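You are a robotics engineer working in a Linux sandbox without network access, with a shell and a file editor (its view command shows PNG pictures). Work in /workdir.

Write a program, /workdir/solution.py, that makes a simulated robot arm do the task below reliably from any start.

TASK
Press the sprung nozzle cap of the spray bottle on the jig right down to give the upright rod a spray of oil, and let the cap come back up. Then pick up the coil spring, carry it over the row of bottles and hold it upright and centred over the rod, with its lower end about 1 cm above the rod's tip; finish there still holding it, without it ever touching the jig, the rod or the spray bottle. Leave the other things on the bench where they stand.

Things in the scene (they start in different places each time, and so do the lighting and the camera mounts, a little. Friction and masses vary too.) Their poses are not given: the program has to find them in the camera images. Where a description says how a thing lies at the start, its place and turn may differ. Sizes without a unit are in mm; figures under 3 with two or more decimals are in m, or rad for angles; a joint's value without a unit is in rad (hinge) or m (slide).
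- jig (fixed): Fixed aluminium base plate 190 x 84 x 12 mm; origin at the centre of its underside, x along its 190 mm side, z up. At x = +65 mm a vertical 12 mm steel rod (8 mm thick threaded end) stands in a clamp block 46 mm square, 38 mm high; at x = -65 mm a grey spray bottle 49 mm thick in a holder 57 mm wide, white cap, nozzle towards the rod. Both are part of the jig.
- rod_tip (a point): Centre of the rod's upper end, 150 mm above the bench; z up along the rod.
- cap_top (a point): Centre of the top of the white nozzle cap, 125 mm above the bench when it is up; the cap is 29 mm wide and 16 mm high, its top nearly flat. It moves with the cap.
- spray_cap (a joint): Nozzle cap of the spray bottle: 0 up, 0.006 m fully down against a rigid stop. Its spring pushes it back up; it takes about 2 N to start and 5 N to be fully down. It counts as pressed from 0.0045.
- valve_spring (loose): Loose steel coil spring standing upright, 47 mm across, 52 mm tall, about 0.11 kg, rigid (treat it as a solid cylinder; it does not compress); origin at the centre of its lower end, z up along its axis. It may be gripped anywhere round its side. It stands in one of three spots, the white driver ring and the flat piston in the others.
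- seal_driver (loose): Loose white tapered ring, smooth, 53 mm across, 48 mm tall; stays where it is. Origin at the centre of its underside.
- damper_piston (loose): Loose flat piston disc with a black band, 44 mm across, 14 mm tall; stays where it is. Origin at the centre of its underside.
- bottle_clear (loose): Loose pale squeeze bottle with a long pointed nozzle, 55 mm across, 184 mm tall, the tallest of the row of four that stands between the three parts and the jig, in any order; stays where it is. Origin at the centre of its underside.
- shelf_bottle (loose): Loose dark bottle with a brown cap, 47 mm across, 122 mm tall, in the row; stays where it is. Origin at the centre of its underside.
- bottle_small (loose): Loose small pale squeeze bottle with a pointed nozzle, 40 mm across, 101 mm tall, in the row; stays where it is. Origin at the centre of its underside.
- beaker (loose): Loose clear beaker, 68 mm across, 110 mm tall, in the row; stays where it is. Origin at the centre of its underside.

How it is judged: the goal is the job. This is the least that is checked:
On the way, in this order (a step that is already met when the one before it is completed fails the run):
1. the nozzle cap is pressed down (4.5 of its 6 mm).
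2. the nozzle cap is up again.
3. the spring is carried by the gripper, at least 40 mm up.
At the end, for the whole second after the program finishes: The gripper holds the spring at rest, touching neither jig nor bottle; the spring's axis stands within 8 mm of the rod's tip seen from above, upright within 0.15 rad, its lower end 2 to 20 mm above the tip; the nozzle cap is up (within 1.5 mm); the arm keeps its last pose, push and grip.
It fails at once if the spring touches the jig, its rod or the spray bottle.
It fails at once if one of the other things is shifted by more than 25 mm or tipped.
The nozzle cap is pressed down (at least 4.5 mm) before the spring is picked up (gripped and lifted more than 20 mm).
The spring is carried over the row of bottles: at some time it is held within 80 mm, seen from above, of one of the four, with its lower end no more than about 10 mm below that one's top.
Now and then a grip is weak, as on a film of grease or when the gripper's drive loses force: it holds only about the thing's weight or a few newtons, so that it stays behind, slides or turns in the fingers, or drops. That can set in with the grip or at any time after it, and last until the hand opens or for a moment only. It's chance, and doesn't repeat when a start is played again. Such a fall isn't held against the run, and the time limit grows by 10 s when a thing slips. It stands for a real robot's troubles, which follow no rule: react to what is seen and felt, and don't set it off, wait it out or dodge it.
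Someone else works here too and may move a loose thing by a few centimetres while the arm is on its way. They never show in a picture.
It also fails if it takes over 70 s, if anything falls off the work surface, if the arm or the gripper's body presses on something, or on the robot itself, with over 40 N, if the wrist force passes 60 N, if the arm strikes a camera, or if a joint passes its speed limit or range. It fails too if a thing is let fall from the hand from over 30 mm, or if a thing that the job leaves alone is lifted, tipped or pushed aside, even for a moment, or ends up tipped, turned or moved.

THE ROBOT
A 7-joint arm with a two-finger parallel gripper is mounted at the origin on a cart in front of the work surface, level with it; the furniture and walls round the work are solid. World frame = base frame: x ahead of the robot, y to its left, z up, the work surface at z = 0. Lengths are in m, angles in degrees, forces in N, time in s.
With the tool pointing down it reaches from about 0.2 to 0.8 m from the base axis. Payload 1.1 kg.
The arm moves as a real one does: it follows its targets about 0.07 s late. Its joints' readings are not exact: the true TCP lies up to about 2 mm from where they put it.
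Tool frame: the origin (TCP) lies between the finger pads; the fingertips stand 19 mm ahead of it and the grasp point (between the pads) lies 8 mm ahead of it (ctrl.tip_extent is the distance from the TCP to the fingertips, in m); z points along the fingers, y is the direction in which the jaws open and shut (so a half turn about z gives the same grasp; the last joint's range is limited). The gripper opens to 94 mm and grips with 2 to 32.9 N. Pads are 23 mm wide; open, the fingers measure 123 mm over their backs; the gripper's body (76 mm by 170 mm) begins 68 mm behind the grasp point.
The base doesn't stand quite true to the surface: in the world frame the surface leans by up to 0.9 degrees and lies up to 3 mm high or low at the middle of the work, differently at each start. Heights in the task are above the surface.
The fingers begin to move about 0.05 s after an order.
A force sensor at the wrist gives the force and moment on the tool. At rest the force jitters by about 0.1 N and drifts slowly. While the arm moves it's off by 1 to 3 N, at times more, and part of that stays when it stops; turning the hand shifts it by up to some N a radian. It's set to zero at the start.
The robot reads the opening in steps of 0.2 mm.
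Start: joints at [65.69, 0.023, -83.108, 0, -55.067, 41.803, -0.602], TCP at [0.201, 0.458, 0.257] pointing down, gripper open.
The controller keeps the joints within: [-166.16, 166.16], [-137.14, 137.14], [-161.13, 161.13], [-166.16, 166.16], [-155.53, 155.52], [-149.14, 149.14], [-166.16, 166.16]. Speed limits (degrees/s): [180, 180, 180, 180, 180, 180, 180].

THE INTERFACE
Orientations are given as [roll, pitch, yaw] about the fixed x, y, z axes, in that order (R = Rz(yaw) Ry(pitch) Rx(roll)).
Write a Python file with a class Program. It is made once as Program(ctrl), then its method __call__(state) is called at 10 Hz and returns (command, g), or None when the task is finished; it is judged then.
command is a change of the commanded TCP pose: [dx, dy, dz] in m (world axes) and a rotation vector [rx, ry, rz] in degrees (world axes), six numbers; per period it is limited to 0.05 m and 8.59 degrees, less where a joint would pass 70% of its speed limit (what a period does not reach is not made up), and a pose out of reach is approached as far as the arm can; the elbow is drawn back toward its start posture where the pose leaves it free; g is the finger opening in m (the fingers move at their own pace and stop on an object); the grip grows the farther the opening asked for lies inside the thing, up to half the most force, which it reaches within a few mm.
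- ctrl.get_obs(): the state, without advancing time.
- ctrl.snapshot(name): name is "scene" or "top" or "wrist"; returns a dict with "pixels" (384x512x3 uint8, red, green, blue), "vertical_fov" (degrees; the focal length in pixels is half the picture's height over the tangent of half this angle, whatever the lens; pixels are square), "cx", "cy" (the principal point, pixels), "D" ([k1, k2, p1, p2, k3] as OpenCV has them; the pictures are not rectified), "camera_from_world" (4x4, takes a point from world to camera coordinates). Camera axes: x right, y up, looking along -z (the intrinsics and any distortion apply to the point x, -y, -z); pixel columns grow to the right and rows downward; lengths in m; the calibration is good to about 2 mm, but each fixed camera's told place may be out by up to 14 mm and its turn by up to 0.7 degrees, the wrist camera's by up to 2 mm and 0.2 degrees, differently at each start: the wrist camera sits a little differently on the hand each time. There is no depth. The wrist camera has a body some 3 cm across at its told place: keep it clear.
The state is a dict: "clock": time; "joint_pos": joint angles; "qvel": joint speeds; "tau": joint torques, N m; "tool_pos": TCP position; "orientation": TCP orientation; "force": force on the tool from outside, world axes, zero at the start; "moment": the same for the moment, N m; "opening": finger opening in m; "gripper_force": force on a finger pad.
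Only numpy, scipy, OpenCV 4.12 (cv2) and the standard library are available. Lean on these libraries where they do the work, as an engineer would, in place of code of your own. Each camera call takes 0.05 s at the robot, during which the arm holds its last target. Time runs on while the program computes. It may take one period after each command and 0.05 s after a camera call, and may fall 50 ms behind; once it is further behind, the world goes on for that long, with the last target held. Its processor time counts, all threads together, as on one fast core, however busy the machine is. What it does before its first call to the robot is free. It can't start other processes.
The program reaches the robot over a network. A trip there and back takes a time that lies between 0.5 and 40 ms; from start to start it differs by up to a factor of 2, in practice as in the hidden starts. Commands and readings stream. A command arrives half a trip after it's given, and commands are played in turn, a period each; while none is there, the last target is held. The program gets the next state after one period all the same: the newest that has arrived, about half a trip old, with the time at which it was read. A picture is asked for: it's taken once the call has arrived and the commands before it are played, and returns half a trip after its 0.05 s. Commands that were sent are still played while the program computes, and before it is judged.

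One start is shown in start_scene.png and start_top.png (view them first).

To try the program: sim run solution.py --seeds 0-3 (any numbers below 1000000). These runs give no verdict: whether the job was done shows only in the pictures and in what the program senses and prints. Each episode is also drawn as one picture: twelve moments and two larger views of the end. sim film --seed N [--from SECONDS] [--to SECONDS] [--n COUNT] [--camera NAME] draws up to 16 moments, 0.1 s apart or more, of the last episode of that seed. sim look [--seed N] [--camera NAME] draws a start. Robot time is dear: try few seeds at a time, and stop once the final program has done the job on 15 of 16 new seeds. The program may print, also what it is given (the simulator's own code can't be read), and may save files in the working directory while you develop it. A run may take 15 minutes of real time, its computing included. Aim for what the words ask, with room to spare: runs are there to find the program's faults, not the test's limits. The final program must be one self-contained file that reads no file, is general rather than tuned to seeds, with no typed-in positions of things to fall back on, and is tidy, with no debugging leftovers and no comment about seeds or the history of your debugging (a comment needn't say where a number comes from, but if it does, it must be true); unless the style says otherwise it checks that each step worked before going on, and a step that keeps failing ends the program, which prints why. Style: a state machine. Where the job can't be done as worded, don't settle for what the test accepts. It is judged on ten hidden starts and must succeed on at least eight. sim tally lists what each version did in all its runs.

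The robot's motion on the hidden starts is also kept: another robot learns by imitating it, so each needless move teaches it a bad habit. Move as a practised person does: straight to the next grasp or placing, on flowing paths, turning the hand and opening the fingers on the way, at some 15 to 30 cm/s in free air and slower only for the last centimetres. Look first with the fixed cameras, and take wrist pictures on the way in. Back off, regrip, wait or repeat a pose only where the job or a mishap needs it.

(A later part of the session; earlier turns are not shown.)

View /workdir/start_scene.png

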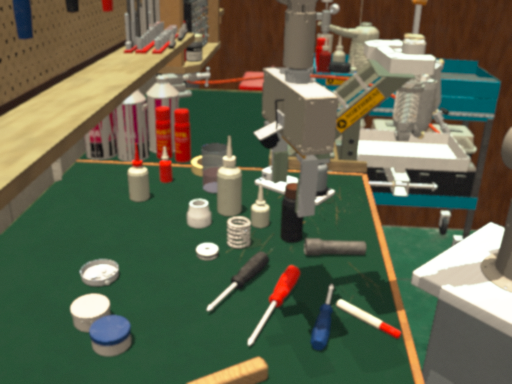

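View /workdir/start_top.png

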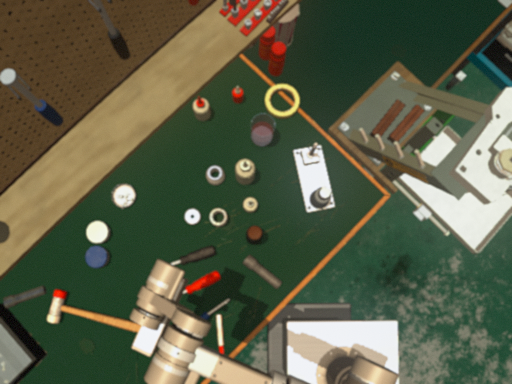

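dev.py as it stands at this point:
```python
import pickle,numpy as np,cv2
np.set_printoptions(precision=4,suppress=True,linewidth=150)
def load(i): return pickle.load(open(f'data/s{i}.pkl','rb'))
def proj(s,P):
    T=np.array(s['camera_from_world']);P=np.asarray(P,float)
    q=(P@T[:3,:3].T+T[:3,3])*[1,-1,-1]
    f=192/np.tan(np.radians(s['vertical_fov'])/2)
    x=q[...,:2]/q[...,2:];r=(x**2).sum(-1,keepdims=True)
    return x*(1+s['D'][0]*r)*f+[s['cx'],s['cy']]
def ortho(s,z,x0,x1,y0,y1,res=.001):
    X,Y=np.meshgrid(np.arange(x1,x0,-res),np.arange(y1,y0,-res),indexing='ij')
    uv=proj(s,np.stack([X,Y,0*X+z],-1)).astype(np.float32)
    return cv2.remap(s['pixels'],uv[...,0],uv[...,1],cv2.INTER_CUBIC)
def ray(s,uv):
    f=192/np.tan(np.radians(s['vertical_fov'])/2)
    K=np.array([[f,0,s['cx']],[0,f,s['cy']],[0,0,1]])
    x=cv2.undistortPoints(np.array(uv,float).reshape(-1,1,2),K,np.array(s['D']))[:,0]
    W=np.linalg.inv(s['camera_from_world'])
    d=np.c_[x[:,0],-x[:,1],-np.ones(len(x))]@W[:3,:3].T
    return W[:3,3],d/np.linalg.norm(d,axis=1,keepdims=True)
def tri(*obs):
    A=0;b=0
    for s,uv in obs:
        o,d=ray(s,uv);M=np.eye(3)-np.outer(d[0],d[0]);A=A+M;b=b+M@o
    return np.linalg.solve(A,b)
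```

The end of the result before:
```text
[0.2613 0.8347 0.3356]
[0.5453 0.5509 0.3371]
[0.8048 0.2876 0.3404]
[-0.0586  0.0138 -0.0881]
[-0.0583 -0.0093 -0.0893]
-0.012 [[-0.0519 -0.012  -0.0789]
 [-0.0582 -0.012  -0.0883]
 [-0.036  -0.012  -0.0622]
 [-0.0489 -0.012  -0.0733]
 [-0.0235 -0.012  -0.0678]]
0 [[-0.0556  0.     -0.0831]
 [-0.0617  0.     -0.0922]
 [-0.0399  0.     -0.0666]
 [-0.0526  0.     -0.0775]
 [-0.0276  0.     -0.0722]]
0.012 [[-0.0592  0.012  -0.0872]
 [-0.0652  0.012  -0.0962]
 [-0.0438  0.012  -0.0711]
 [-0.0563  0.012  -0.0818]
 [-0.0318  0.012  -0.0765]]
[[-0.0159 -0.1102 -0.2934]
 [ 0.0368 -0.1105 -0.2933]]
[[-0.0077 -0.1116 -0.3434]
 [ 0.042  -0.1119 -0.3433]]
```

```bash
cd /workdir; cat > t.py <<'E'
from dev import *
# side elevations of things from the scene camera
def elev(i,uv,z):
    s=load(i)['scene'];o,r=ray(s,uv);p=o+r[0]*(z-o[2])/r[0,2]
    h=np.array([r[0,1],-r[0,0],0]);h/=np.linalg.norm(h)
    A,Z=np.meshgrid(np.arange(-.05,.05,.0004),np.arange(.2,-.02,-.0004))
    P=np.array([p[0],p[1],0])+A[...,None]*h+Z[...,None]*[0,0,1]
    u=proj(s,P).astype(np.float32);im=cv2.remap(s['pixels'],u[...,0],u[...,1],cv2.INTER_CUBIC)
    for k in range(0,21,2): cv2.putText(im,'-%d'%(k*10),(0,504-k*25),0,.4,(255,255,0))
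    return im[...,::-1]
cv2.imwrite('a.png',np.hstack([elev(8,(907/4,550/4),.184),elev(8,(1013/4,727/4),.101),elev(8,(1155/4,818/4),.122),elev(8,(840/4,857/4),.048),elev(8,(700/4,970/4),.052),elev(8,(865/4,1040/4),.014),elev(8,(1352/4,724/4),.125),elev(9,(345,201),.11)]))
# shelf edge from all starts
out=[]
for i in range(16):
    d=load(i);best=[]
    t=np.linspace(-.25,.15,40)
    def prof(s,pts):
        u=proj(s,pts).astype(np.float32);return cv2.remap(s['pixels'][...,0].astype(np.float32),u[...,0],u[...,1],1).mean(1)
    n=np.array([1,1,0])/2**.5;e=np.array([1,-1,0])/2**.5
    off=np.arange(-.05,.05,.001);res=[]
    for tt in(np.linspace(-.15,-.05,20),np.linspace(.05,.15,20)):
        r=[]
        for c in('top','scene'):
            P=(.775+off)[:,None,None]*n+tt[None,:,None]*e+[0,0,.337]
            k=np.argmax(np.gradient(prof(d[c],P)));o=np.linalg.inv(d[c]['camera_from_world'])[:3,3]
            r.append((np.array([o@n,o[2]]),np.array([.775+off[k],.337])))
        (a,b),(c,dd)=r;l=np.linalg.solve(np.c_[b-a,c-dd],c-a);res+=list(a+l[0]*(b-a))
    out.append(res)
print(np.mean(out,0),np.std(out,0))
E
python3 t.py
```

View /workdir/a.png

```text
[0.7858 0.319  0.7863 0.3179] [0.0132 0.0169 0.0135 0.0185]
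```

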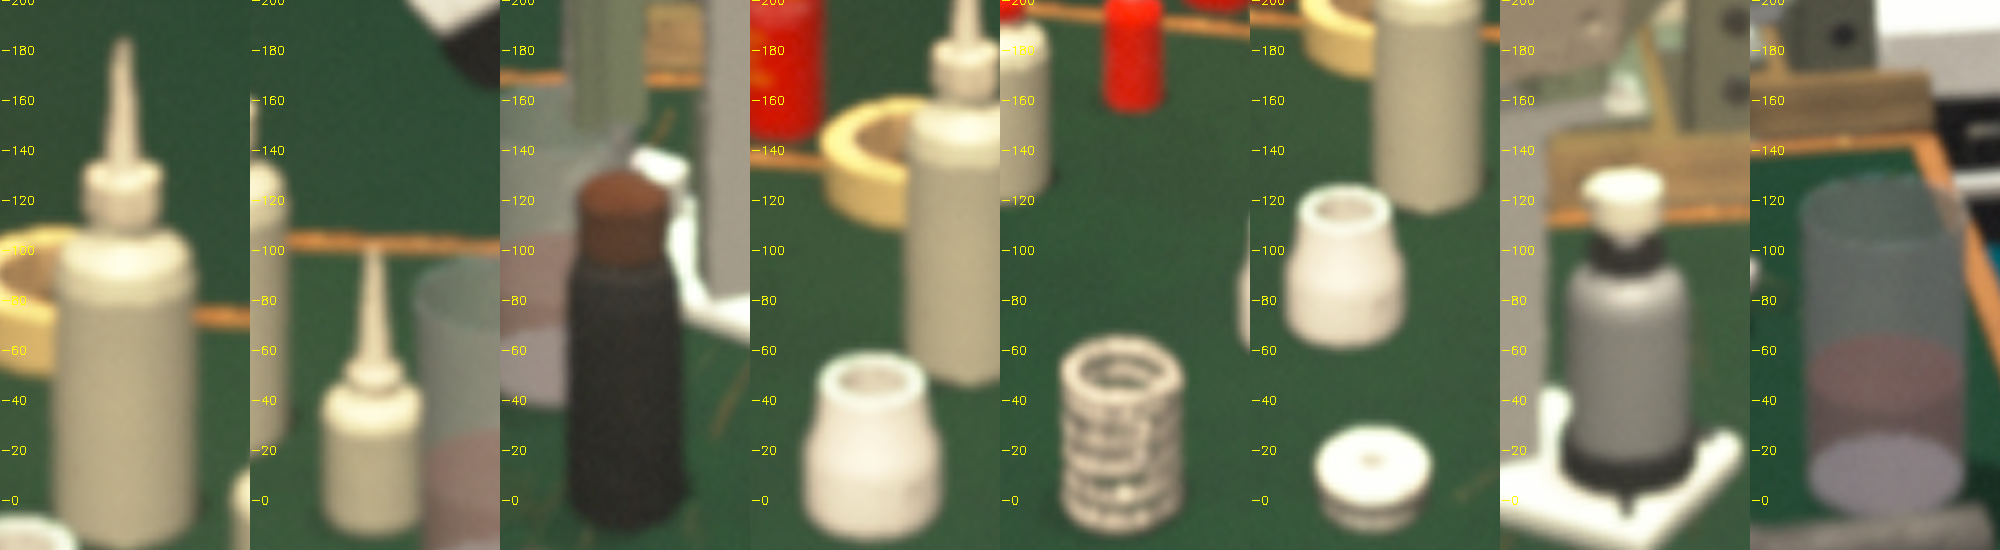

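```bash
cd /workdir; cat > p1.py <<'E'
"""Oil the rod with the spray bottle, then hold the coil spring over the rod's tip.

The top camera gives the layout, wrist pictures taken on the way refine it, and a state
machine (class Program) does the job, checking each step by sight or by feel.
Lengths are in m and angles in rad unless a name or comment says otherwise.
"""
from collections import deque

import cv2
import numpy as np
from scipy.ndimage import map_coordinates
from scipy.optimize import least_squares, linear_sum_assignment
from scipy.spatial.transform import Rotation

cv2.setNumThreads(1)
MM = 1e-3
UP = np.array([0.0, 0.0, 1.0])

# ---------------------------------------------------------------- the things

SPRING_R, SPRING_BORE, SPRING_H = 23.5 * MM, 16.5 * MM, 52 * MM
PLATE = np.array([[95, 42, 12], [-95, 42, 12], [-95, -42, 12], [95, -42, 12]]) * MM
BLOCK = np.array([[88, 23, 38], [42, 23, 38], [42, -23, 38], [88, -23, 38]]) * MM
CAP_TOP = np.array([-65, 0, 125]) * MM
ROD_TIP = np.array([65, 0, 150]) * MM
CAP_R, CAP_TRAVEL = 14.5 * MM, 6 * MM

WHITE, SHADE, STEEL = (240, 232, 218), (180, 168, 152), (225, 210, 188)
CREAM, BUFF, GREY = (220, 205, 160), (150, 138, 105), (105, 100, 92)
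BLACK, BROWN = (26, 22, 18), (100, 52, 30)
PINK, WINE, GLASS = (150, 110, 102), (105, 78, 70), (66, 80, 66)

# Solids of revolution, bottom to top: (height, radius, bore radius, colour from there up), in mm.
PROFILES = {
    "spring": [(0, 23.5, 16.5, (140, 130, 112)), (48, 23.5, 16.5, STEEL), (52, 23.5, 16.5, STEEL)],
    "driver": [(0, 26.5, 14, SHADE), (22, 26.5, 14, SHADE), (48, 20, 14, WHITE)],
    "piston": [(0, 22, 5, GREY), (14, 22, 5, WHITE)],
    "tall bottle": [(0, 27.5, 0, BUFF), (92, 27.5, 0, CREAM), (104, 19, 0, CREAM), (106, 15, 0, BUFF),
                    (128, 15, 0, CREAM), (129, 7, 0, BUFF), (184, 3, 0, CREAM)],
    "small bottle": [(0, 20, 0, BUFF), (38, 20, 0, CREAM), (45, 11, 0, BUFF), (52, 11, 0, CREAM),
                     (53, 6, 0, BUFF), (101, 2, 0, CREAM)],
    "dark bottle": [(0, 23.5, 0, BLACK), (92, 23.5, 0, BLACK), (102, 18, 0, (60, 32, 20)),
                    (122, 18, 0, BROWN)],
    "beaker": [(0, 31, 0, PINK), (2, 31, 28, WINE), (45, 32, 29, GLASS), (110, 34, 31, GLASS)],
}
SPRAYER = [(12, 28.5, 0, BLACK), (24, 24.5, 0, GREY), (85, 24.5, 0, GREY), (96, 15, 0, BLACK),
           (109, 14.5, 0, WHITE), (125, 14.5, 0, WHITE)]
ROD = [(38, 6, 0, SHADE), (150, 6, 0, SHADE)]
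ROW = ("tall bottle", "small bottle", "dark bottle", "beaker")


def slices(profile, step):
    """A profile cut into discs at most `step` mm apart: (height, radius, bore, colour) each."""
    discs = []
    for low, high in zip(profile, profile[1:]):
        count = int(np.ceil((high[0] - low[0]) / step))
        discs += [(*row, low[3]) for row in np.linspace(low[:3], high[:3], count, endpoint=False) * MM]
    return discs + [(*np.multiply(profile[-1][:3], MM), profile[-1][3])]


DISCS = {name: slices(profile, 4) for name, profile in {**PROFILES, "sprayer": SPRAYER, "rod": ROD}.items()}


def on_jig(jig, points):
    """World positions of points given in the frame of the jig (x, y, z, yaw)."""
    return Rotation.from_rotvec(jig[3] * UP).apply(points) + jig[:3]


def compass(count):
    """Evenly spread horizontal unit vectors."""
    angle = np.arange(count) * 2 * np.pi / count
    return np.c_[np.cos(angle), np.sin(angle), np.zeros(count)]


# ---------------------------------------------------------------- seeing

class Picture:
    """A camera picture with its calibration."""

    def __init__(self, shot):
        self.pixels = shot["pixels"].astype(np.float32)
        self.focal = len(self.pixels) / 2 / np.tan(np.radians(shot["vertical_fov"]) / 2)
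        self.centre = np.array([shot["cx"], shot["cy"]])
        lens = np.array([[self.focal, 0, shot["cx"]], [0, self.focal, shot["cy"]], [0, 0, 1]])
        self.undistort = cv2.initUndistortRectifyMap(
            lens, np.asarray(shot["D"], float), None, lens, self.pixels.shape[1::-1], cv2.CV_32FC1)
        self.pixels = cv2.remap(self.pixels, *self.undistort, cv2.INTER_LINEAR)
        self.clear = np.ones(self.pixels.shape[:2], np.uint8)
        from_world = np.asarray(shot["camera_from_world"])
        self.matrix = lens @ np.diag([1, -1, -1]) @ from_world[:3]
        self.eye = np.linalg.inv(from_world)[:3, 3]
        sample = self.pixels[::6, ::6].reshape(-1, 3)
        green = sample[:, 1] > 1.15 * np.maximum(sample[:, 0], sample[:, 2])
        self.bench = np.median(sample[green] if green.any() else sample, axis=0)

    def project(self, points):
        image = points @ self.matrix[:, :3].T + self.matrix[:, 3]
        return image[..., :2] / image[..., 2:]

    def without_bench(self, colours):
        """What is left of colours once the bench, lit or shaded, is taken off."""
        light = np.clip(colours @ self.bench / (self.bench @ self.bench), 0.4, 1.2)
        return (colours - light[..., None] * self.bench).astype(np.float32)


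class PlanView:
    """A square of a picture, projected onto a level plane, where level circles stay circles."""

    def __init__(self, picture, middle, half, cell):
        self.picture, self.middle, self.cell = picture, np.asarray(middle, float), cell
        self.half = int(half / cell)
        self.size = (2 * self.half + 1,) * 2

    def warp(self, image, flags=cv2.INTER_LINEAR):
        x, y = self.middle[:2] - self.half * self.cell
        to_world = np.array([[self.cell, 0, x], [0, self.cell, y], [0, 0, self.middle[2]], [0, 0, 1]])
        return cv2.warpPerspective(image, self.picture.matrix @ to_world, self.size,
                                   flags=flags | cv2.WARP_INVERSE_MAP)

    def seen(self):
        return self.picture.without_bench(self.warp(self.picture.pixels))

    def locate(self, points):
        """Cell coordinates of world points, and cells per metre at their height."""
        eye = self.picture.eye
        scale = (eye[2] - self.middle[2]) / np.maximum(eye[2] - points[:, 2:], 0.02)
        cells = (eye[:2] + (points[:, :2] - eye[:2]) * scale - self.middle[:2]) / self.cell + self.half
        return cells, scale[:, 0] / self.cell

    def blank(self):
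        return np.zeros((*self.size, 3), np.uint8)

    def draw(self, canvas, name, foot):
        """Paint a thing standing at `foot` as the camera would see it."""
        discs = DISCS[name]
        cells, scales = self.locate(foot + np.outer([disc[0] for disc in discs], UP))
        for (_, radius, bore, colour), cell, scale in zip(discs, cells, scales):
            rims = [np.int32((cell + CIRCLE * (r * scale + trim)) * 16)
                    for r, trim in ((radius, -0.5), (bore, 0.5)) if r]
            cv2.fillPoly(canvas, rims, colour, shift=4)
        return canvas

    def draw_jig(self, canvas, jig):
        for face in (PLATE, BLOCK):
            cv2.fillPoly(canvas, [np.int32(self.locate(on_jig(jig, face))[0] * 16)], WHITE, shift=4)
        self.draw(canvas, "sprayer", on_jig(jig, CAP_TOP * [1, 1, 0]))
        return self.draw(canvas, "rod", on_jig(jig, ROD_TIP * [1, 1, 0]))

    def template(self, canvas):
        """A drawing made comparable with `seen`, and its outline with a margin."""
        painted = canvas.any(axis=2)
        image = self.picture.without_bench(canvas) * painted[..., None]
        return cv2.GaussianBlur(image, (0, 0), 1.0), cv2.dilate(np.uint8(painted), MARGIN)


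CIRCLE = compass(28)[:, :2]
MARGIN = cv2.getStructuringElement(cv2.MORPH_ELLIPSE, (7, 7))


def best_match(picture, middle, half, reach, paint):
    """Slide a drawing up to `reach` from `middle`: (misfit, shift) where it fits best."""
    view = PlanView(picture, middle, half, 2 * MM)
    template, outline = view.template(paint(view))
    seen = PlanView(picture, middle, half + reach, view.cell).seen()
    product = cv2.matchTemplate(seen, template, cv2.TM_CCORR)
    energy = cv2.matchTemplate((seen ** 2).sum(axis=2), np.float32(outline), cv2.TM_CCORR)
    own = (template ** 2).sum()
    light = np.clip(product / own, 0.75, 1.25)
    misfit, _, place, _ = cv2.minMaxLoc((energy - 2 * light * product) / (light ** 2 * own) + 1)
    return misfit, np.append((np.array(place) - len(product) // 2) * view.cell, 0)


def blobs(top):
    """Outlines (world x, y) of what stands out from the bench within the arm's reach."""
    view = PlanView(top, (0.4, 0.3, 0.02), 0.5, 3 * MM)
    mask = np.uint8(view.seen()[..., 0] > 45)
    contours, _ = cv2.findContours(mask, cv2.RETR_LIST, cv2.CHAIN_APPROX_SIMPLE)
    return [np.float32((c[:, 0] - view.half) * view.cell + view.middle[:2]) for c in contours]
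E
cat > t.py <<'E'
from dev import load
from p1 import *
import time
def misfits(picture, middle, half, reach, paint, cell):
    view = PlanView(picture, middle, half, cell)
    template, outline = view.template(paint(view))
    seen = PlanView(picture, middle, half + reach, view.cell).seen()
    product = cv2.matchTemplate(seen, template, cv2.TM_CCORR)
    energy = cv2.matchTemplate((seen ** 2).sum(axis=2), np.float32(outline), cv2.TM_CCORR)
    own = (template ** 2).sum()
    light = np.clip(product / own, 0.75, 1.25)
    return (energy - 2 * light * product) / (light ** 2 * own) + 1
for i in range(16):
    top=Picture(load(i)['top']);t=time.time();print('seed',i,top.bench.round())
    for n in PROFILES:
        h=DISCS[n][-1][0]*.7*UP;m=np.array([.5,.3,0])
        M=misfits(top,m+h,.06,.33,lambda v:v.draw(v.blank(),n,m),3*MM);o=[]
        for k in range(4):
            _,_,pl,_=cv2.minMaxLoc(M);cv2.circle(M,pl,12,9,-1)
            p=m+np.append((np.array(pl)-len(M)//2)*3*MM,0)
            f,s=best_match(top,p+h,.06,.012,lambda v:v.draw(v.blank(),n,p));o.append((f,*(p+s)[:2]))
        print('  %-13s'%n,' | '.join('%.3f (%.3f %.3f)'%x for x in sorted(o)[:3]))
    print(time.time()-t)
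E
python3 t.py
```

```text
seed 0 [31. 57. 38.]
  spring        0.056 (0.528 0.408) | 0.103 (0.404 0.535) | 0.393 (0.784 0.411)
  driver        0.045 (0.405 0.537) | 0.177 (0.532 0.410) | 0.277 (0.483 0.317)
  piston        0.017 (0.483 0.478) | 0.084 (0.662 0.291) | 0.261 (0.491 0.321)
  tall bottle   0.065 (0.476 0.315) | 0.135 (0.436 0.397) | 0.178 (0.512 0.621)
  small bottle  0.036 (0.659 0.291) | 0.129 (0.482 0.477) | 0.239 (0.488 0.321)
  dark bottle   0.025 (0.563 0.270) | 0.435 (0.349 0.384) | 0.554 (0.339 0.416)
  beaker        0.099 (0.441 0.401) | 0.366 (0.482 0.315) | 0.532 (0.652 0.291)
0.2223052978515625
seed 1 [34. 63. 39.]
  spring        0.052 (0.548 0.408) | 0.139 (0.489 0.460) | 0.292 (0.698 0.316)
  driver        0.032 (0.491 0.462) | 0.168 (0.551 0.410) | 0.265 (0.703 0.317)
  piston        0.026 (0.398 0.427) | 0.090 (0.548 0.330) | 0.298 (0.712 -0.003)
  tall bottle   0.096 (0.684 0.315) | 0.135 (0.444 0.312) | 0.151 (0.491 0.636)
  small bottle  0.027 (0.545 0.330) | 0.124 (0.397 0.425) | 0.272 (0.183 0.079)
  dark bottle   0.026 (0.355 0.224) | 0.389 (0.333 0.399) | 0.555 (0.323 0.427)
  beaker        0.091 (0.449 0.312) | 0.491 (0.542 0.330) | 1.031 (0.747 0.419)
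0.25977635383605957
seed 2 [32. 60. 38.]
  spring        0.090 (0.614 0.345) | 0.114 (0.518 0.501) | 0.338 (0.723 0.291)
  driver        0.100 (0.521 0.503) | 0.204 (0.619 0.345) | 0.266 (0.728 0.294)
  piston        0.024 (0.482 0.375) | 0.113 (0.431 0.237) | 0.239 (0.166 0.463)
  tall bottle   0.176 (0.515 0.233) | 0.179 (0.707 0.289) | 0.200 (0.512 0.624)
  small bottle  0.075 (0.429 0.238) | 0.116 (0.479 0.374) | 0.217 (0.727 0.298)
  dark bottle   0.041 (0.652 0.227) | 0.432 (0.351 0.385) | 0.574 (0.339 0.419)
  beaker        0.144 (0.523 0.230) | 0.530 (0.320 0.260) | 0.532 (0.237 0.005)
0.21853089332580566
seed 3 [31. 57. 38.]
  spring        0.067 (0.548 0.417) | 0.108 (0.489 0.474) | 0.285 (0.653 0.282)
  driver        0.045 (0.491 0.476) | 0.181 (0.553 0.420) | 0.224 (0.658 0.282)
  piston        0.019 (0.467 0.372) | 0.068 (0.557 0.240) | 0.275 (0.727 -0.036)
  tall bottle   0.086 (0.639 0.282) | 0.111 (0.353 0.164) | 0.162 (0.498 0.609)
  small bottle  0.022 (0.553 0.240) | 0.157 (0.465 0.371) | 0.259 (0.658 0.284)
  dark bottle   0.030 (0.415 0.257) | 0.462 (0.339 0.370) | 0.700 (0.322 0.412)
  beaker        0.067 (0.355 0.160) | 0.489 (0.549 0.240) | 0.714 (0.645 0.282)
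0.2714712619781494
seed 4 [32. 65. 41.]
  spring        0.047 (0.481 0.441) | 0.129 (0.539 0.369) | 0.221 (0.708 0.357)
  driver        0.040 (0.542 0.369) | 0.167 (0.482 0.443) | 0.215 (0.712 0.359)
  piston        0.017 (0.467 0.516) | 0.071 (0.519 0.276) | 0.285 (0.709 -0.018)
  tall bottle   0.130 (0.693 0.356) | 0.197 (0.491 0.618) | 0.258 (0.242 0.517)
  small bottle  0.017 (0.517 0.276) | 0.105 (0.465 0.513) | 0.311 (0.639 0.268)
  dark bottle   0.037 (0.437 0.267) | 0.372 (0.333 0.388) | 0.510 (0.325 0.414)
  beaker        0.190 (0.643 0.276) | 0.407 (0.193 0.022) | 0.536 (0.300 0.263)
0.2706279754638672
seed 5 [34. 66. 40.]
  spring        0.057 (0.571 0.414) | 0.124 (0.422 0.469) | 0.269 (0.536 0.245)
  driver        0.044 (0.423 0.471) | 0.207 (0.574 0.416) | 0.223 (0.539 0.244)
  piston        0.016 (0.512 0.498) | 0.075 (0.377 0.221) | 0.291 (0.718 -0.024)
  tall bottle   0.105 (0.527 0.244) | 0.199 (0.500 0.615) | 0.284 (0.417 0.462)
  small bottle  0.024 (0.376 0.220) | 0.130 (0.509 0.495) | 0.243 (0.158 0.446)
  dark bottle   0.055 (0.464 0.375) | 0.438 (0.339 0.381) | 0.588 (0.325 0.417)
  beaker        0.234 (0.640 0.276) | 0.706 (0.375 0.220) | 0.915 (0.705 -0.008)
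0.2646324634552002
seed 6 [39. 68. 45.]
  spring        0.065 (0.548 0.269) | 0.131 (0.513 0.403) | 0.253 (0.618 0.369)
  driver        0.041 (0.515 0.405) | 0.187 (0.551 0.268) | 0.226 (0.625 0.371)
  piston        0.018 (0.500 0.487) | 0.051 (0.494 0.325) | 0.284 (0.176 0.505)
  tall bottle   0.109 (0.607 0.365) | 0.202 (0.497 0.615) | 0.271 (0.251 0.520)
  small bottle  0.028 (0.491 0.324) | 0.114 (0.497 0.486) | 0.292 (0.722 -0.024)
  dark bottle   0.056 (0.658 0.260) | 0.431 (0.341 0.376) | 0.561 (0.327 0.408)
  beaker        0.103 (0.422 0.270) | 0.491 (0.489 0.324) | 0.551 (0.309 0.249)
0.20667195320129395
seed 7 [30. 60. 37.]
  spring        0.075 (0.442 0.468) | 0.115 (0.542 0.489) | 0.320 (0.446 0.390)
  driver        0.060 (0.545 0.491) | 0.180 (0.443 0.470) | 0.249 (0.450 0.393)
  piston        0.025 (0.574 0.406) | 0.069 (0.680 0.300) | 0.257 (0.454 0.396)
  tall bottle   0.097 (0.441 0.388) | 0.177 (0.501 0.621) | 0.241 (0.397 0.147)
  small bottle  0.039 (0.675 0.300) | 0.106 (0.570 0.406) | 0.272 (0.454 0.391)
  dark bottle   0.043 (0.551 0.315) | 0.450 (0.344 0.381) | 0.568 (0.330 0.415)
  beaker        0.100 (0.399 0.143) | 0.313 (0.209 0.015) | 0.695 (0.666 0.298)
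0.21868634223937988
seed 8 [34. 64. 38.]
  spring        0.060 (0.504 0.484) | 0.140 (0.569 0.353) | 0.272 (0.665 0.247)
  driver        0.044 (0.572 0.353) | 0.196 (0.506 0.486) | 0.231 (0.668 0.247)
  piston        0.024 (0.452 0.420) | 0.079 (0.561 0.242) | 0.272 (0.725 -0.032)
  tall bottle   0.100 (0.651 0.250) | 0.181 (0.501 0.615) | 0.257 (0.471 0.244)
  small bottle  0.036 (0.557 0.241) | 0.124 (0.450 0.418) | 0.307 (0.719 -0.028)
  dark bottle   0.045 (0.391 0.287) | 0.461 (0.342 0.376) | 0.618 (0.430 0.329)
  beaker        0.129 (0.476 0.243) | 0.474 (0.554 0.243) | 0.540 (0.309 0.249)
0.19946050643920898
seed 9 [31. 61. 38.]
  spring        0.065 (0.575 0.381) | 0.143 (0.419 0.288) | 0.306 (0.603 0.264)
  driver        0.025 (0.419 0.288) | 0.205 (0.578 0.381) | 0.264 (0.610 0.264)
  piston        0.023 (0.434 0.411) | 0.087 (0.725 0.233) | 0.273 (0.738 -0.020)
  tall bottle   0.134 (0.592 0.265) | 0.182 (0.515 0.624) | 0.248 (0.335 0.162)
  small bottle  0.052 (0.719 0.234) | 0.097 (0.432 0.410) | 0.236 (0.166 0.439)
  dark bottle   0.043 (0.509 0.276) | 0.441 (0.355 0.388) | 0.551 (0.344 0.421)
  beaker        0.073 (0.336 0.157) | 0.663 (0.606 0.264) | 0.731 (0.710 0.236)
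0.21320319175720215
seed 10 [35. 56. 36.]
  spring        0.083 (0.401 0.288) | 0.125 (0.521 0.517) | 0.350 (0.582 0.229)
  driver        0.033 (0.524 0.521) | 0.162 (0.404 0.286) | 0.273 (0.495 0.232)
  piston        0.022 (0.595 0.385) | 0.107 (0.479 0.315) | 0.257 (0.500 0.226)
  tall bottle   0.067 (0.486 0.233) | 0.157 (0.502 0.624) | 0.225 (0.579 0.233)
  small bottle  0.025 (0.477 0.315) | 0.055 (0.591 0.385) | 0.230 (0.497 0.227)
  dark bottle   0.029 (0.694 0.291) | 0.436 (0.340 0.388) | 0.554 (0.330 0.418)
  beaker        0.160 (0.588 0.232) | 0.239 (0.491 0.232) | 0.658 (0.516 0.512)
0.22072935104370117
seed 11 [32. 60. 39.]
  spring        0.063 (0.447 0.350) | 0.114 (0.431 0.522) | 0.402 (0.539 0.247)
  driver        0.061 (0.432 0.525) | 0.161 (0.450 0.351) | 0.268 (0.542 0.243)
  piston        0.018 (0.579 0.375) | 0.103 (0.454 0.228) | 0.221 (0.400 0.293)
  tall bottle   0.109 (0.388 0.289) | 0.175 (0.533 0.244) | 0.212 (0.479 0.615)
  small bottle  0.068 (0.452 0.229) | 0.124 (0.577 0.374) | 0.219 (0.397 0.294)
  dark bottle   0.042 (0.679 0.228) | 0.443 (0.324 0.382) | 0.759 (0.640 0.233)
  beaker        0.158 (0.544 0.243) | 0.479 (0.203 0.005) | 0.534 (0.293 0.254)
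0.2119295597076416
seed 12 [29. 60. 38.]
  spring        0.093 (0.528 0.315) | 0.110 (0.461 0.397) | 0.247 (0.723 0.300)
  driver        0.044 (0.464 0.399) | 0.189 (0.533 0.315) | 0.227 (0.730 0.298)
  piston        0.011 (0.461 0.507) | 0.058 (0.398 0.294) | 0.272 (0.725 -0.015)
  tall bottle   0.140 (0.708 0.298) | 0.181 (0.501 0.627) | 0.241 (0.418 0.171)
  small bottle  0.017 (0.397 0.294) | 0.094 (0.459 0.504) | 0.236 (0.163 0.442)
  dark bottle   0.024 (0.345 0.191) | 0.445 (0.340 0.393) | 0.658 (0.425 0.341)
  beaker        0.102 (0.421 0.169) | 0.810 (0.711 0.000) | 0.898 (0.764 0.416)
0.21675968170166016
seed 13 [36. 58. 38.]
  spring        0.069 (0.575 0.453) | 0.117 (0.506 0.511) | 0.346 (0.200 0.012)
  driver        0.033 (0.509 0.513) | 0.221 (0.580 0.455) | 0.258 (0.634 0.307)
  piston        0.013 (0.467 0.414) | 0.080 (0.392 0.204) | 0.235 (0.497 0.276)
  tall bottle   0.074 (0.482 0.276) | 0.179 (0.515 0.627) | 0.230 (0.623 0.306)
  small bottle  0.012 (0.391 0.205) | 0.098 (0.465 0.412) | 0.253 (0.494 0.278)
  dark bottle   0.048 (0.722 0.285) | 0.482 (0.355 0.390) | 0.583 (0.348 0.411)
  beaker        0.181 (0.634 0.308) | 0.299 (0.488 0.276) | 0.431 (0.215 0.015)
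0.21909713745117188
seed 14 [31. 57. 36.]
  spring        0.055 (0.425 0.412) | 0.154 (0.400 0.328) | 0.346 (0.604 0.258)
  driver        0.031 (0.401 0.330) | 0.120 (0.426 0.414) | 0.239 (0.607 0.258)
  piston        0.024 (0.542 0.390) | 0.097 (0.392 0.240) | 0.288 (0.727 -0.009)
  tall bottle   0.068 (0.591 0.259) | 0.164 (0.494 0.633) | 0.220 (0.664 0.282)
  small bottle  0.033 (0.390 0.241) | 0.090 (0.538 0.389) | 0.244 (0.607 0.255)
  dark bottle   0.026 (0.527 0.310) | 0.438 (0.336 0.394) | 0.549 (0.325 0.423)
  beaker        0.237 (0.674 0.282) | 0.384 (0.199 0.024) | 0.523 (0.307 0.268)
0.20256280899047852
seed 15 [43. 71. 46.]
  spring        0.048 (0.422 0.469) | 0.119 (0.486 0.513) | 0.252 (0.712 0.307)
  driver        0.060 (0.488 0.516) | 0.186 (0.423 0.473) | 0.235 (0.718 0.307)
  piston        0.015 (0.581 0.387) | 0.087 (0.587 0.249) | 0.309 (0.724 -0.015)
  tall bottle   0.157 (0.697 0.306) | 0.224 (0.498 0.624) | 0.297 (0.269 0.538)
  small bottle  0.045 (0.583 0.249) | 0.121 (0.577 0.386) | 0.292 (0.717 -0.010)
  dark bottle   0.028 (0.505 0.299) | 0.414 (0.339 0.387) | 0.527 (0.326 0.418)
  beaker        0.114 (0.417 0.291) | 0.572 (0.309 0.262) | 0.591 (0.578 0.249)
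0.18459606170654297
```

```bash
cd /workdir; cat > fly.py <<'E'
import pickle, numpy as np
class Program:
    def __init__(s, ctrl):
        s.c=ctrl; s.g=s.run(); s.log=[]; s.states=[]
    def go(s,p,g,v=.025,every=3):
        d=np.array(p)-s.p;n=int(np.ceil(np.linalg.norm(d)/v*1.5));p0=s.p.copy()
        for k in range(1,n+1):
            u=k/n;q=p0+d*(3*u*u-2*u**3)
            if k%every==0: s.shot()
            st=q-s.p;s.p=q;yield list(st)+[0,0,0],g
        for k in range(3): yield [0]*6,g
        s.shot(); s.shot('scene'); s.shot('top')
    def shot(s,n='wrist'):
        a=s.c.snapshot(n);a['name']=n;a['before']=s.st;a['after']=s.c.get_obs();a['cmd']=s.p.copy();s.log.append(a)
    def run(s):
        s.p=np.array(s.st['tool_pos']);s.shot()
        yield from s.go([.44,.195,.25],0)
        yield from s.go([.44,.195,.185],0,every=2)
        yield from s.go([.44,.195,.24],0,every=20)
        yield from s.go([.52,.40,.23],.08)
        yield from s.go([.52,.40,.16],.08,every=2)
        pickle.dump((s.log,s.states),open('/workdir/data/fly0.pkl','wb'))
    def __call__(s, st):
        s.st=st;r=next(s.g,None);s.states.append((st,s.p.copy()));return r
E
sim run fly.py --seeds 0; cat > t2.py <<'E'
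from dev import *
from scipy.spatial.transform import Rotation as R
L,S=pickle.load(open('data/fly0.pkl','rb'))
for s,p in S[:32]: print('%.3f'%s['clock'],s['tool_pos'],p,s['force'].round(1),s['opening'],round(s['gripper_force'],1),s['joint_pos'].round(0))
W=[a for a in L if a['name']=='wrist']
e0=np.linalg.inv(W[0]['camera_from_world'])[:3,3]-W[0]['after']['tool_pos']
for a in W: print('%.3f %.3f'%(a['before']['clock'],a['after']['clock']),a['before']['tool_pos'],np.linalg.inv(a['camera_from_world'])[:3,3]-e0,a['after']['tool_pos'])
ims=[a['pixels'][...,::-1] for a in L[3:]];ims+=[0*ims[0]]*(-len(ims)%5)
cv2.imwrite('a.png',np.vstack([np.hstack(ims[i:i+5]) for i in range(0,len(ims),5)]))
E
python3 t2.py; ls pics
```

View /workdir/a.png

```text
seed 0: ran (9.52 s)
  peaks (forces smoothed over 0.04 s; joint_speed as a share of its limit): {'wrist_N': 1.68, 'joint_speed': 0.18}
seed 0 drawn, picture: /workdir/pics/film_17_0.png
1 run
0.000 [0.2008 0.4575 0.2567] [0.2023 0.4559 0.2566] [0. 0. 0.] 0.09405 0.0 [ 66.   0. -83.   0. -55.  42.  -1.]
0.158 [0.2008 0.4574 0.2567] [0.2064 0.4513 0.2565] [-0.1  0.1 -0.1] 0.090684 0.0 [ 66.   0. -83.   0. -55.  42.  -1.]
0.258 [0.2021 0.4569 0.2576] [0.213  0.4441 0.2563] [-0.6  0.5 -0.5] 0.073458 0.0 [ 66.  -0. -83.   0. -55.  42.  -1.]
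0.417 [0.2082 0.4525 0.2601] [0.2217 0.4346 0.2561] [-1.2  0.4  0.1] 0.04158 0.0 [ 65.  -1. -83.   0. -55.  42.  -2.]
0.517 [0.2151 0.4436 0.2586] [0.2323 0.4229 0.2558] [-0.3  0.5 -0.8] 0.021186 0.0 [ 64.  -1. -84.   0. -56.  41.  -3.]
0.617 [0.2246 0.4325 0.2576] [0.2445 0.4095 0.2555] [-1.   0.6 -0.7] 0.00396 0.0 [ 62.  -2. -85.   0. -56.  41.  -4.]
0.783 [0.2369 0.4193 0.2572] [0.2581 0.3946 0.2551] [-1.9  1.3  0.2] 0.000396 0.0 [ 60.  -3. -86.   0. -56.  41.  -6.]
0.883 [0.2483 0.4063 0.2563] [0.2727 0.3786 0.2547] [-1.3 -0.5 -0.7] 0.000396 0.0 [ 58.  -4. -87.   0. -57.  40.  -8.]
0.983 [0.2622 0.3909 0.256 ] [0.2882 0.3616 0.2542] [-1.  -0.5 -1.3] 0.000396 0.0 [ 56.  -5. -88.   0. -57.  40. -11.]
1.142 [0.2781 0.3738 0.2558] [0.3042 0.3441 0.2538] [-0.6  1.8 -0. ] 0.000396 0.0 [ 53.  -6. -88.   0. -57.  40. -14.]
1.242 [0.2923 0.358  0.2551] [0.3204 0.3262 0.2533] [-1.2  1.  -0.3] 0.000396 0.0 [ 50.  -6. -89.   0. -57.  40. -16.]
1.342 [0.3085 0.3402 0.2547] [0.3367 0.3084 0.2529] [-0.9  0.7 -1.7] 0.000396 0.0 [ 47.  -7. -89.   0. -58.  40. -19.]
1.500 [0.3259 0.3212 0.2543] [0.3527 0.2908 0.2524] [-0.5  2.2 -0.2] 0.000396 0.0 [ 44.  -7. -90.   0. -58.  39. -23.]
1.600 [0.3407 0.3049 0.2538] [0.3681 0.2739 0.252 ] [0.  1.5 0.1] 0.000396 0.0 [ 41.  -7. -90.   0. -58.  39. -25.]
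1.700 [0.3561 0.2868 0.2538] [0.3828 0.2578 0.2516] [-0.2  0.2 -0.2] 0.000396 0.0 [ 38.  -7. -90.   0. -58.  39. -28.]
1.867 [0.3707 0.2678 0.2535] [0.3963 0.2429 0.2512] [-0.3  1.   0.2] 0.000396 0.0 [ 35.  -7. -90.   0. -58.  39. -31.]
1.967 [0.3824 0.2527 0.2512] [0.4086 0.2295 0.2509] [ 0.8 -0.7 -0.6] 0.000396 0.0 [ 33.  -6. -90.   0. -58.  39. -34.]
2.067 [0.3961 0.2383 0.2506] [0.4192 0.2179 0.2506] [ 0.1 -0.7 -0.8] 0.000396 0.0 [ 30.  -6. -89.   0. -57.  39. -36.]
2.225 [0.4092 0.2247 0.2506] [0.4279 0.2083 0.2503] [-1.7  0.4  0.1] 0.000396 0.0 [ 28.  -5. -89.   0. -57.  40. -38.]
2.325 [0.42   0.2154 0.2511] [0.4344 0.2011 0.2502] [0.2 1.  0.4] 0.000396 0.0 [ 27.  -4. -88.   0. -57.  40. -40.]
2.425 [0.4292 0.2062 0.2508] [0.4386 0.1966 0.25  ] [ 0.   0.1 -0.8] 0.000396 0.0 [ 25.  -4. -87.   0. -56.  40. -41.]
2.592 [0.4358 0.1993 0.2505] [0.44  0.195 0.25 ] [-0.6  0.2 -0.2] 0.000396 0.0 [ 24.  -3. -87.   0. -56.  40. -42.]
2.692 [0.4391 0.1963 0.2507] [0.44  0.195 0.25 ] [-0.2 -0.  -0.4] 0.000396 0.0 [ 23.  -3. -87.   0. -56.  40. -43.]
2.792 [0.4402 0.1951 0.2507] [0.44  0.195 0.25 ] [-0.   0.2 -0.5] 0.000396 0.0 [ 23.  -3. -87.   0. -56.  40. -43.]
2.892 [0.4403 0.195  0.2507] [0.44  0.195 0.25 ] [-0.2 -0.1 -0.3] 0.000396 0.0 [ 23.  -3. -87.   0. -56.  40. -43.]
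2.992 [0.4402 0.195  0.2507] [0.44   0.195  0.2398] [-0.2  0.1 -0.4] 0.000396 0.0 [ 23.  -3. -87.   0. -56.  40. -43.]
3.258 [0.4412 0.1954 0.2507] [0.44   0.195  0.2175] [0.  0.1 1.1] 0.000396 0.0 [ 23.  -3. -87.   0. -56.  40. -43.]
3.417 [0.4432 0.1963 0.2385] [0.44   0.195  0.1952] [-1.4 -0.1  2.1] 0.000396 0.0 [ 23.  -3. -88.   0. -55.  39. -43.]
3.517 [0.4426 0.196  0.216 ] [0.44  0.195 0.185] [ 0.7  0.9 -1.1] 0.000396 0.0 [ 23.  -2. -90.   0. -55.  37. -43.]
3.683 [0.4405 0.1951 0.1931] [0.44  0.195 0.185] [-0.2 -0.   0.4] 0.000396 0.0 [ 23.  -2. -92.   0. -54.  35. -43.]
3.783 [0.441  0.1954 0.1871] [0.44  0.195 0.185] [-0.1 -0.3 -0.3] 0.000396 0.0 [ 23.  -2. -93.   0. -54.  35. -43.]
3.883 [0.4406 0.1952 0.1862] [0.44  0.195 0.185] [-0.  -0.1 -0. ] 0.000396 0.0 [ 23.  -2. -93.   0. -54.  35. -43.]
0.000 0.058 [0.2008 0.4575 0.2567] [0.2008 0.4574 0.2567] [0.2008 0.4574 0.2567]
0.258 0.317 [0.2021 0.4569 0.2576] [0.2019 0.4565 0.2581] [0.2049 0.456  0.2596]
0.617 0.683 [0.2246 0.4325 0.2576] [0.2251 0.4311 0.2578] [0.2312 0.4249 0.2573]
0.983 1.042 [0.2622 0.3909 0.256 ] [0.2631 0.3893 0.2562] [0.2702 0.382  0.2559]
1.342 1.400 [0.3085 0.3402 0.2547] [0.3094 0.3384 0.2549] [0.3175 0.3303 0.2545]
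1.700 1.767 [0.3561 0.2868 0.2538] [0.3569 0.2851 0.254 ] [0.3647 0.2758 0.2538]
2.067 2.125 [0.3961 0.2383 0.2506] [0.3972 0.2372 0.2506] [0.4029 0.2308 0.2504]
2.425 2.492 [0.4292 0.2062 0.2508] [0.4298 0.2054 0.2509] [0.4336 0.2017 0.2506]
2.992 3.050 [0.4402 0.195  0.2507] [0.4402 0.1948 0.2508] [0.4402 0.195  0.2507]
3.258 3.317 [0.4412 0.1954 0.2507] [0.4409 0.1951 0.2509] [0.4429 0.1962 0.2479]
3.517 3.583 [0.4426 0.196  0.216 ] [0.4416 0.1954 0.2144] [0.4412 0.1954 0.2009]
3.983 4.042 [0.4407 0.1952 0.1862] [0.4405 0.1949 0.1864] [0.4407 0.1952 0.1862]
4.850 4.908 [0.4403 0.1951 0.2395] [0.4404 0.1949 0.2396] [0.4402 0.195  0.2397]
5.217 5.275 [0.4413 0.198  0.2433] [0.4414 0.1981 0.2437] [0.4432 0.2026 0.2439]
5.575 5.633 [0.4579 0.2402 0.2398] [0.4585 0.2415 0.2398] [0.4622 0.2509 0.2389]
5.933 5.992 [0.4824 0.3028 0.2365] [0.4831 0.3044 0.2365] [0.4872 0.3151 0.2354]
6.292 6.358 [0.5058 0.3634 0.2333] [0.5063 0.3646 0.2333] [0.5098 0.3738 0.2321]
6.958 7.017 [0.5199 0.4005 0.2306] [0.5199 0.4003 0.2307] [0.52   0.4005 0.2306]
7.225 7.283 [0.5204 0.4008 0.2307] [0.5202 0.4006 0.2309] [0.5216 0.4017 0.2294]
7.483 7.550 [0.5217 0.4018 0.2049] [0.5206 0.4008 0.2035] [0.5204 0.4008 0.1903]
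8.050 8.108 [0.5197 0.4003 0.1596] [0.5197 0.4002 0.1597] [0.5197 0.4003 0.1596]
film_17_0.png
```

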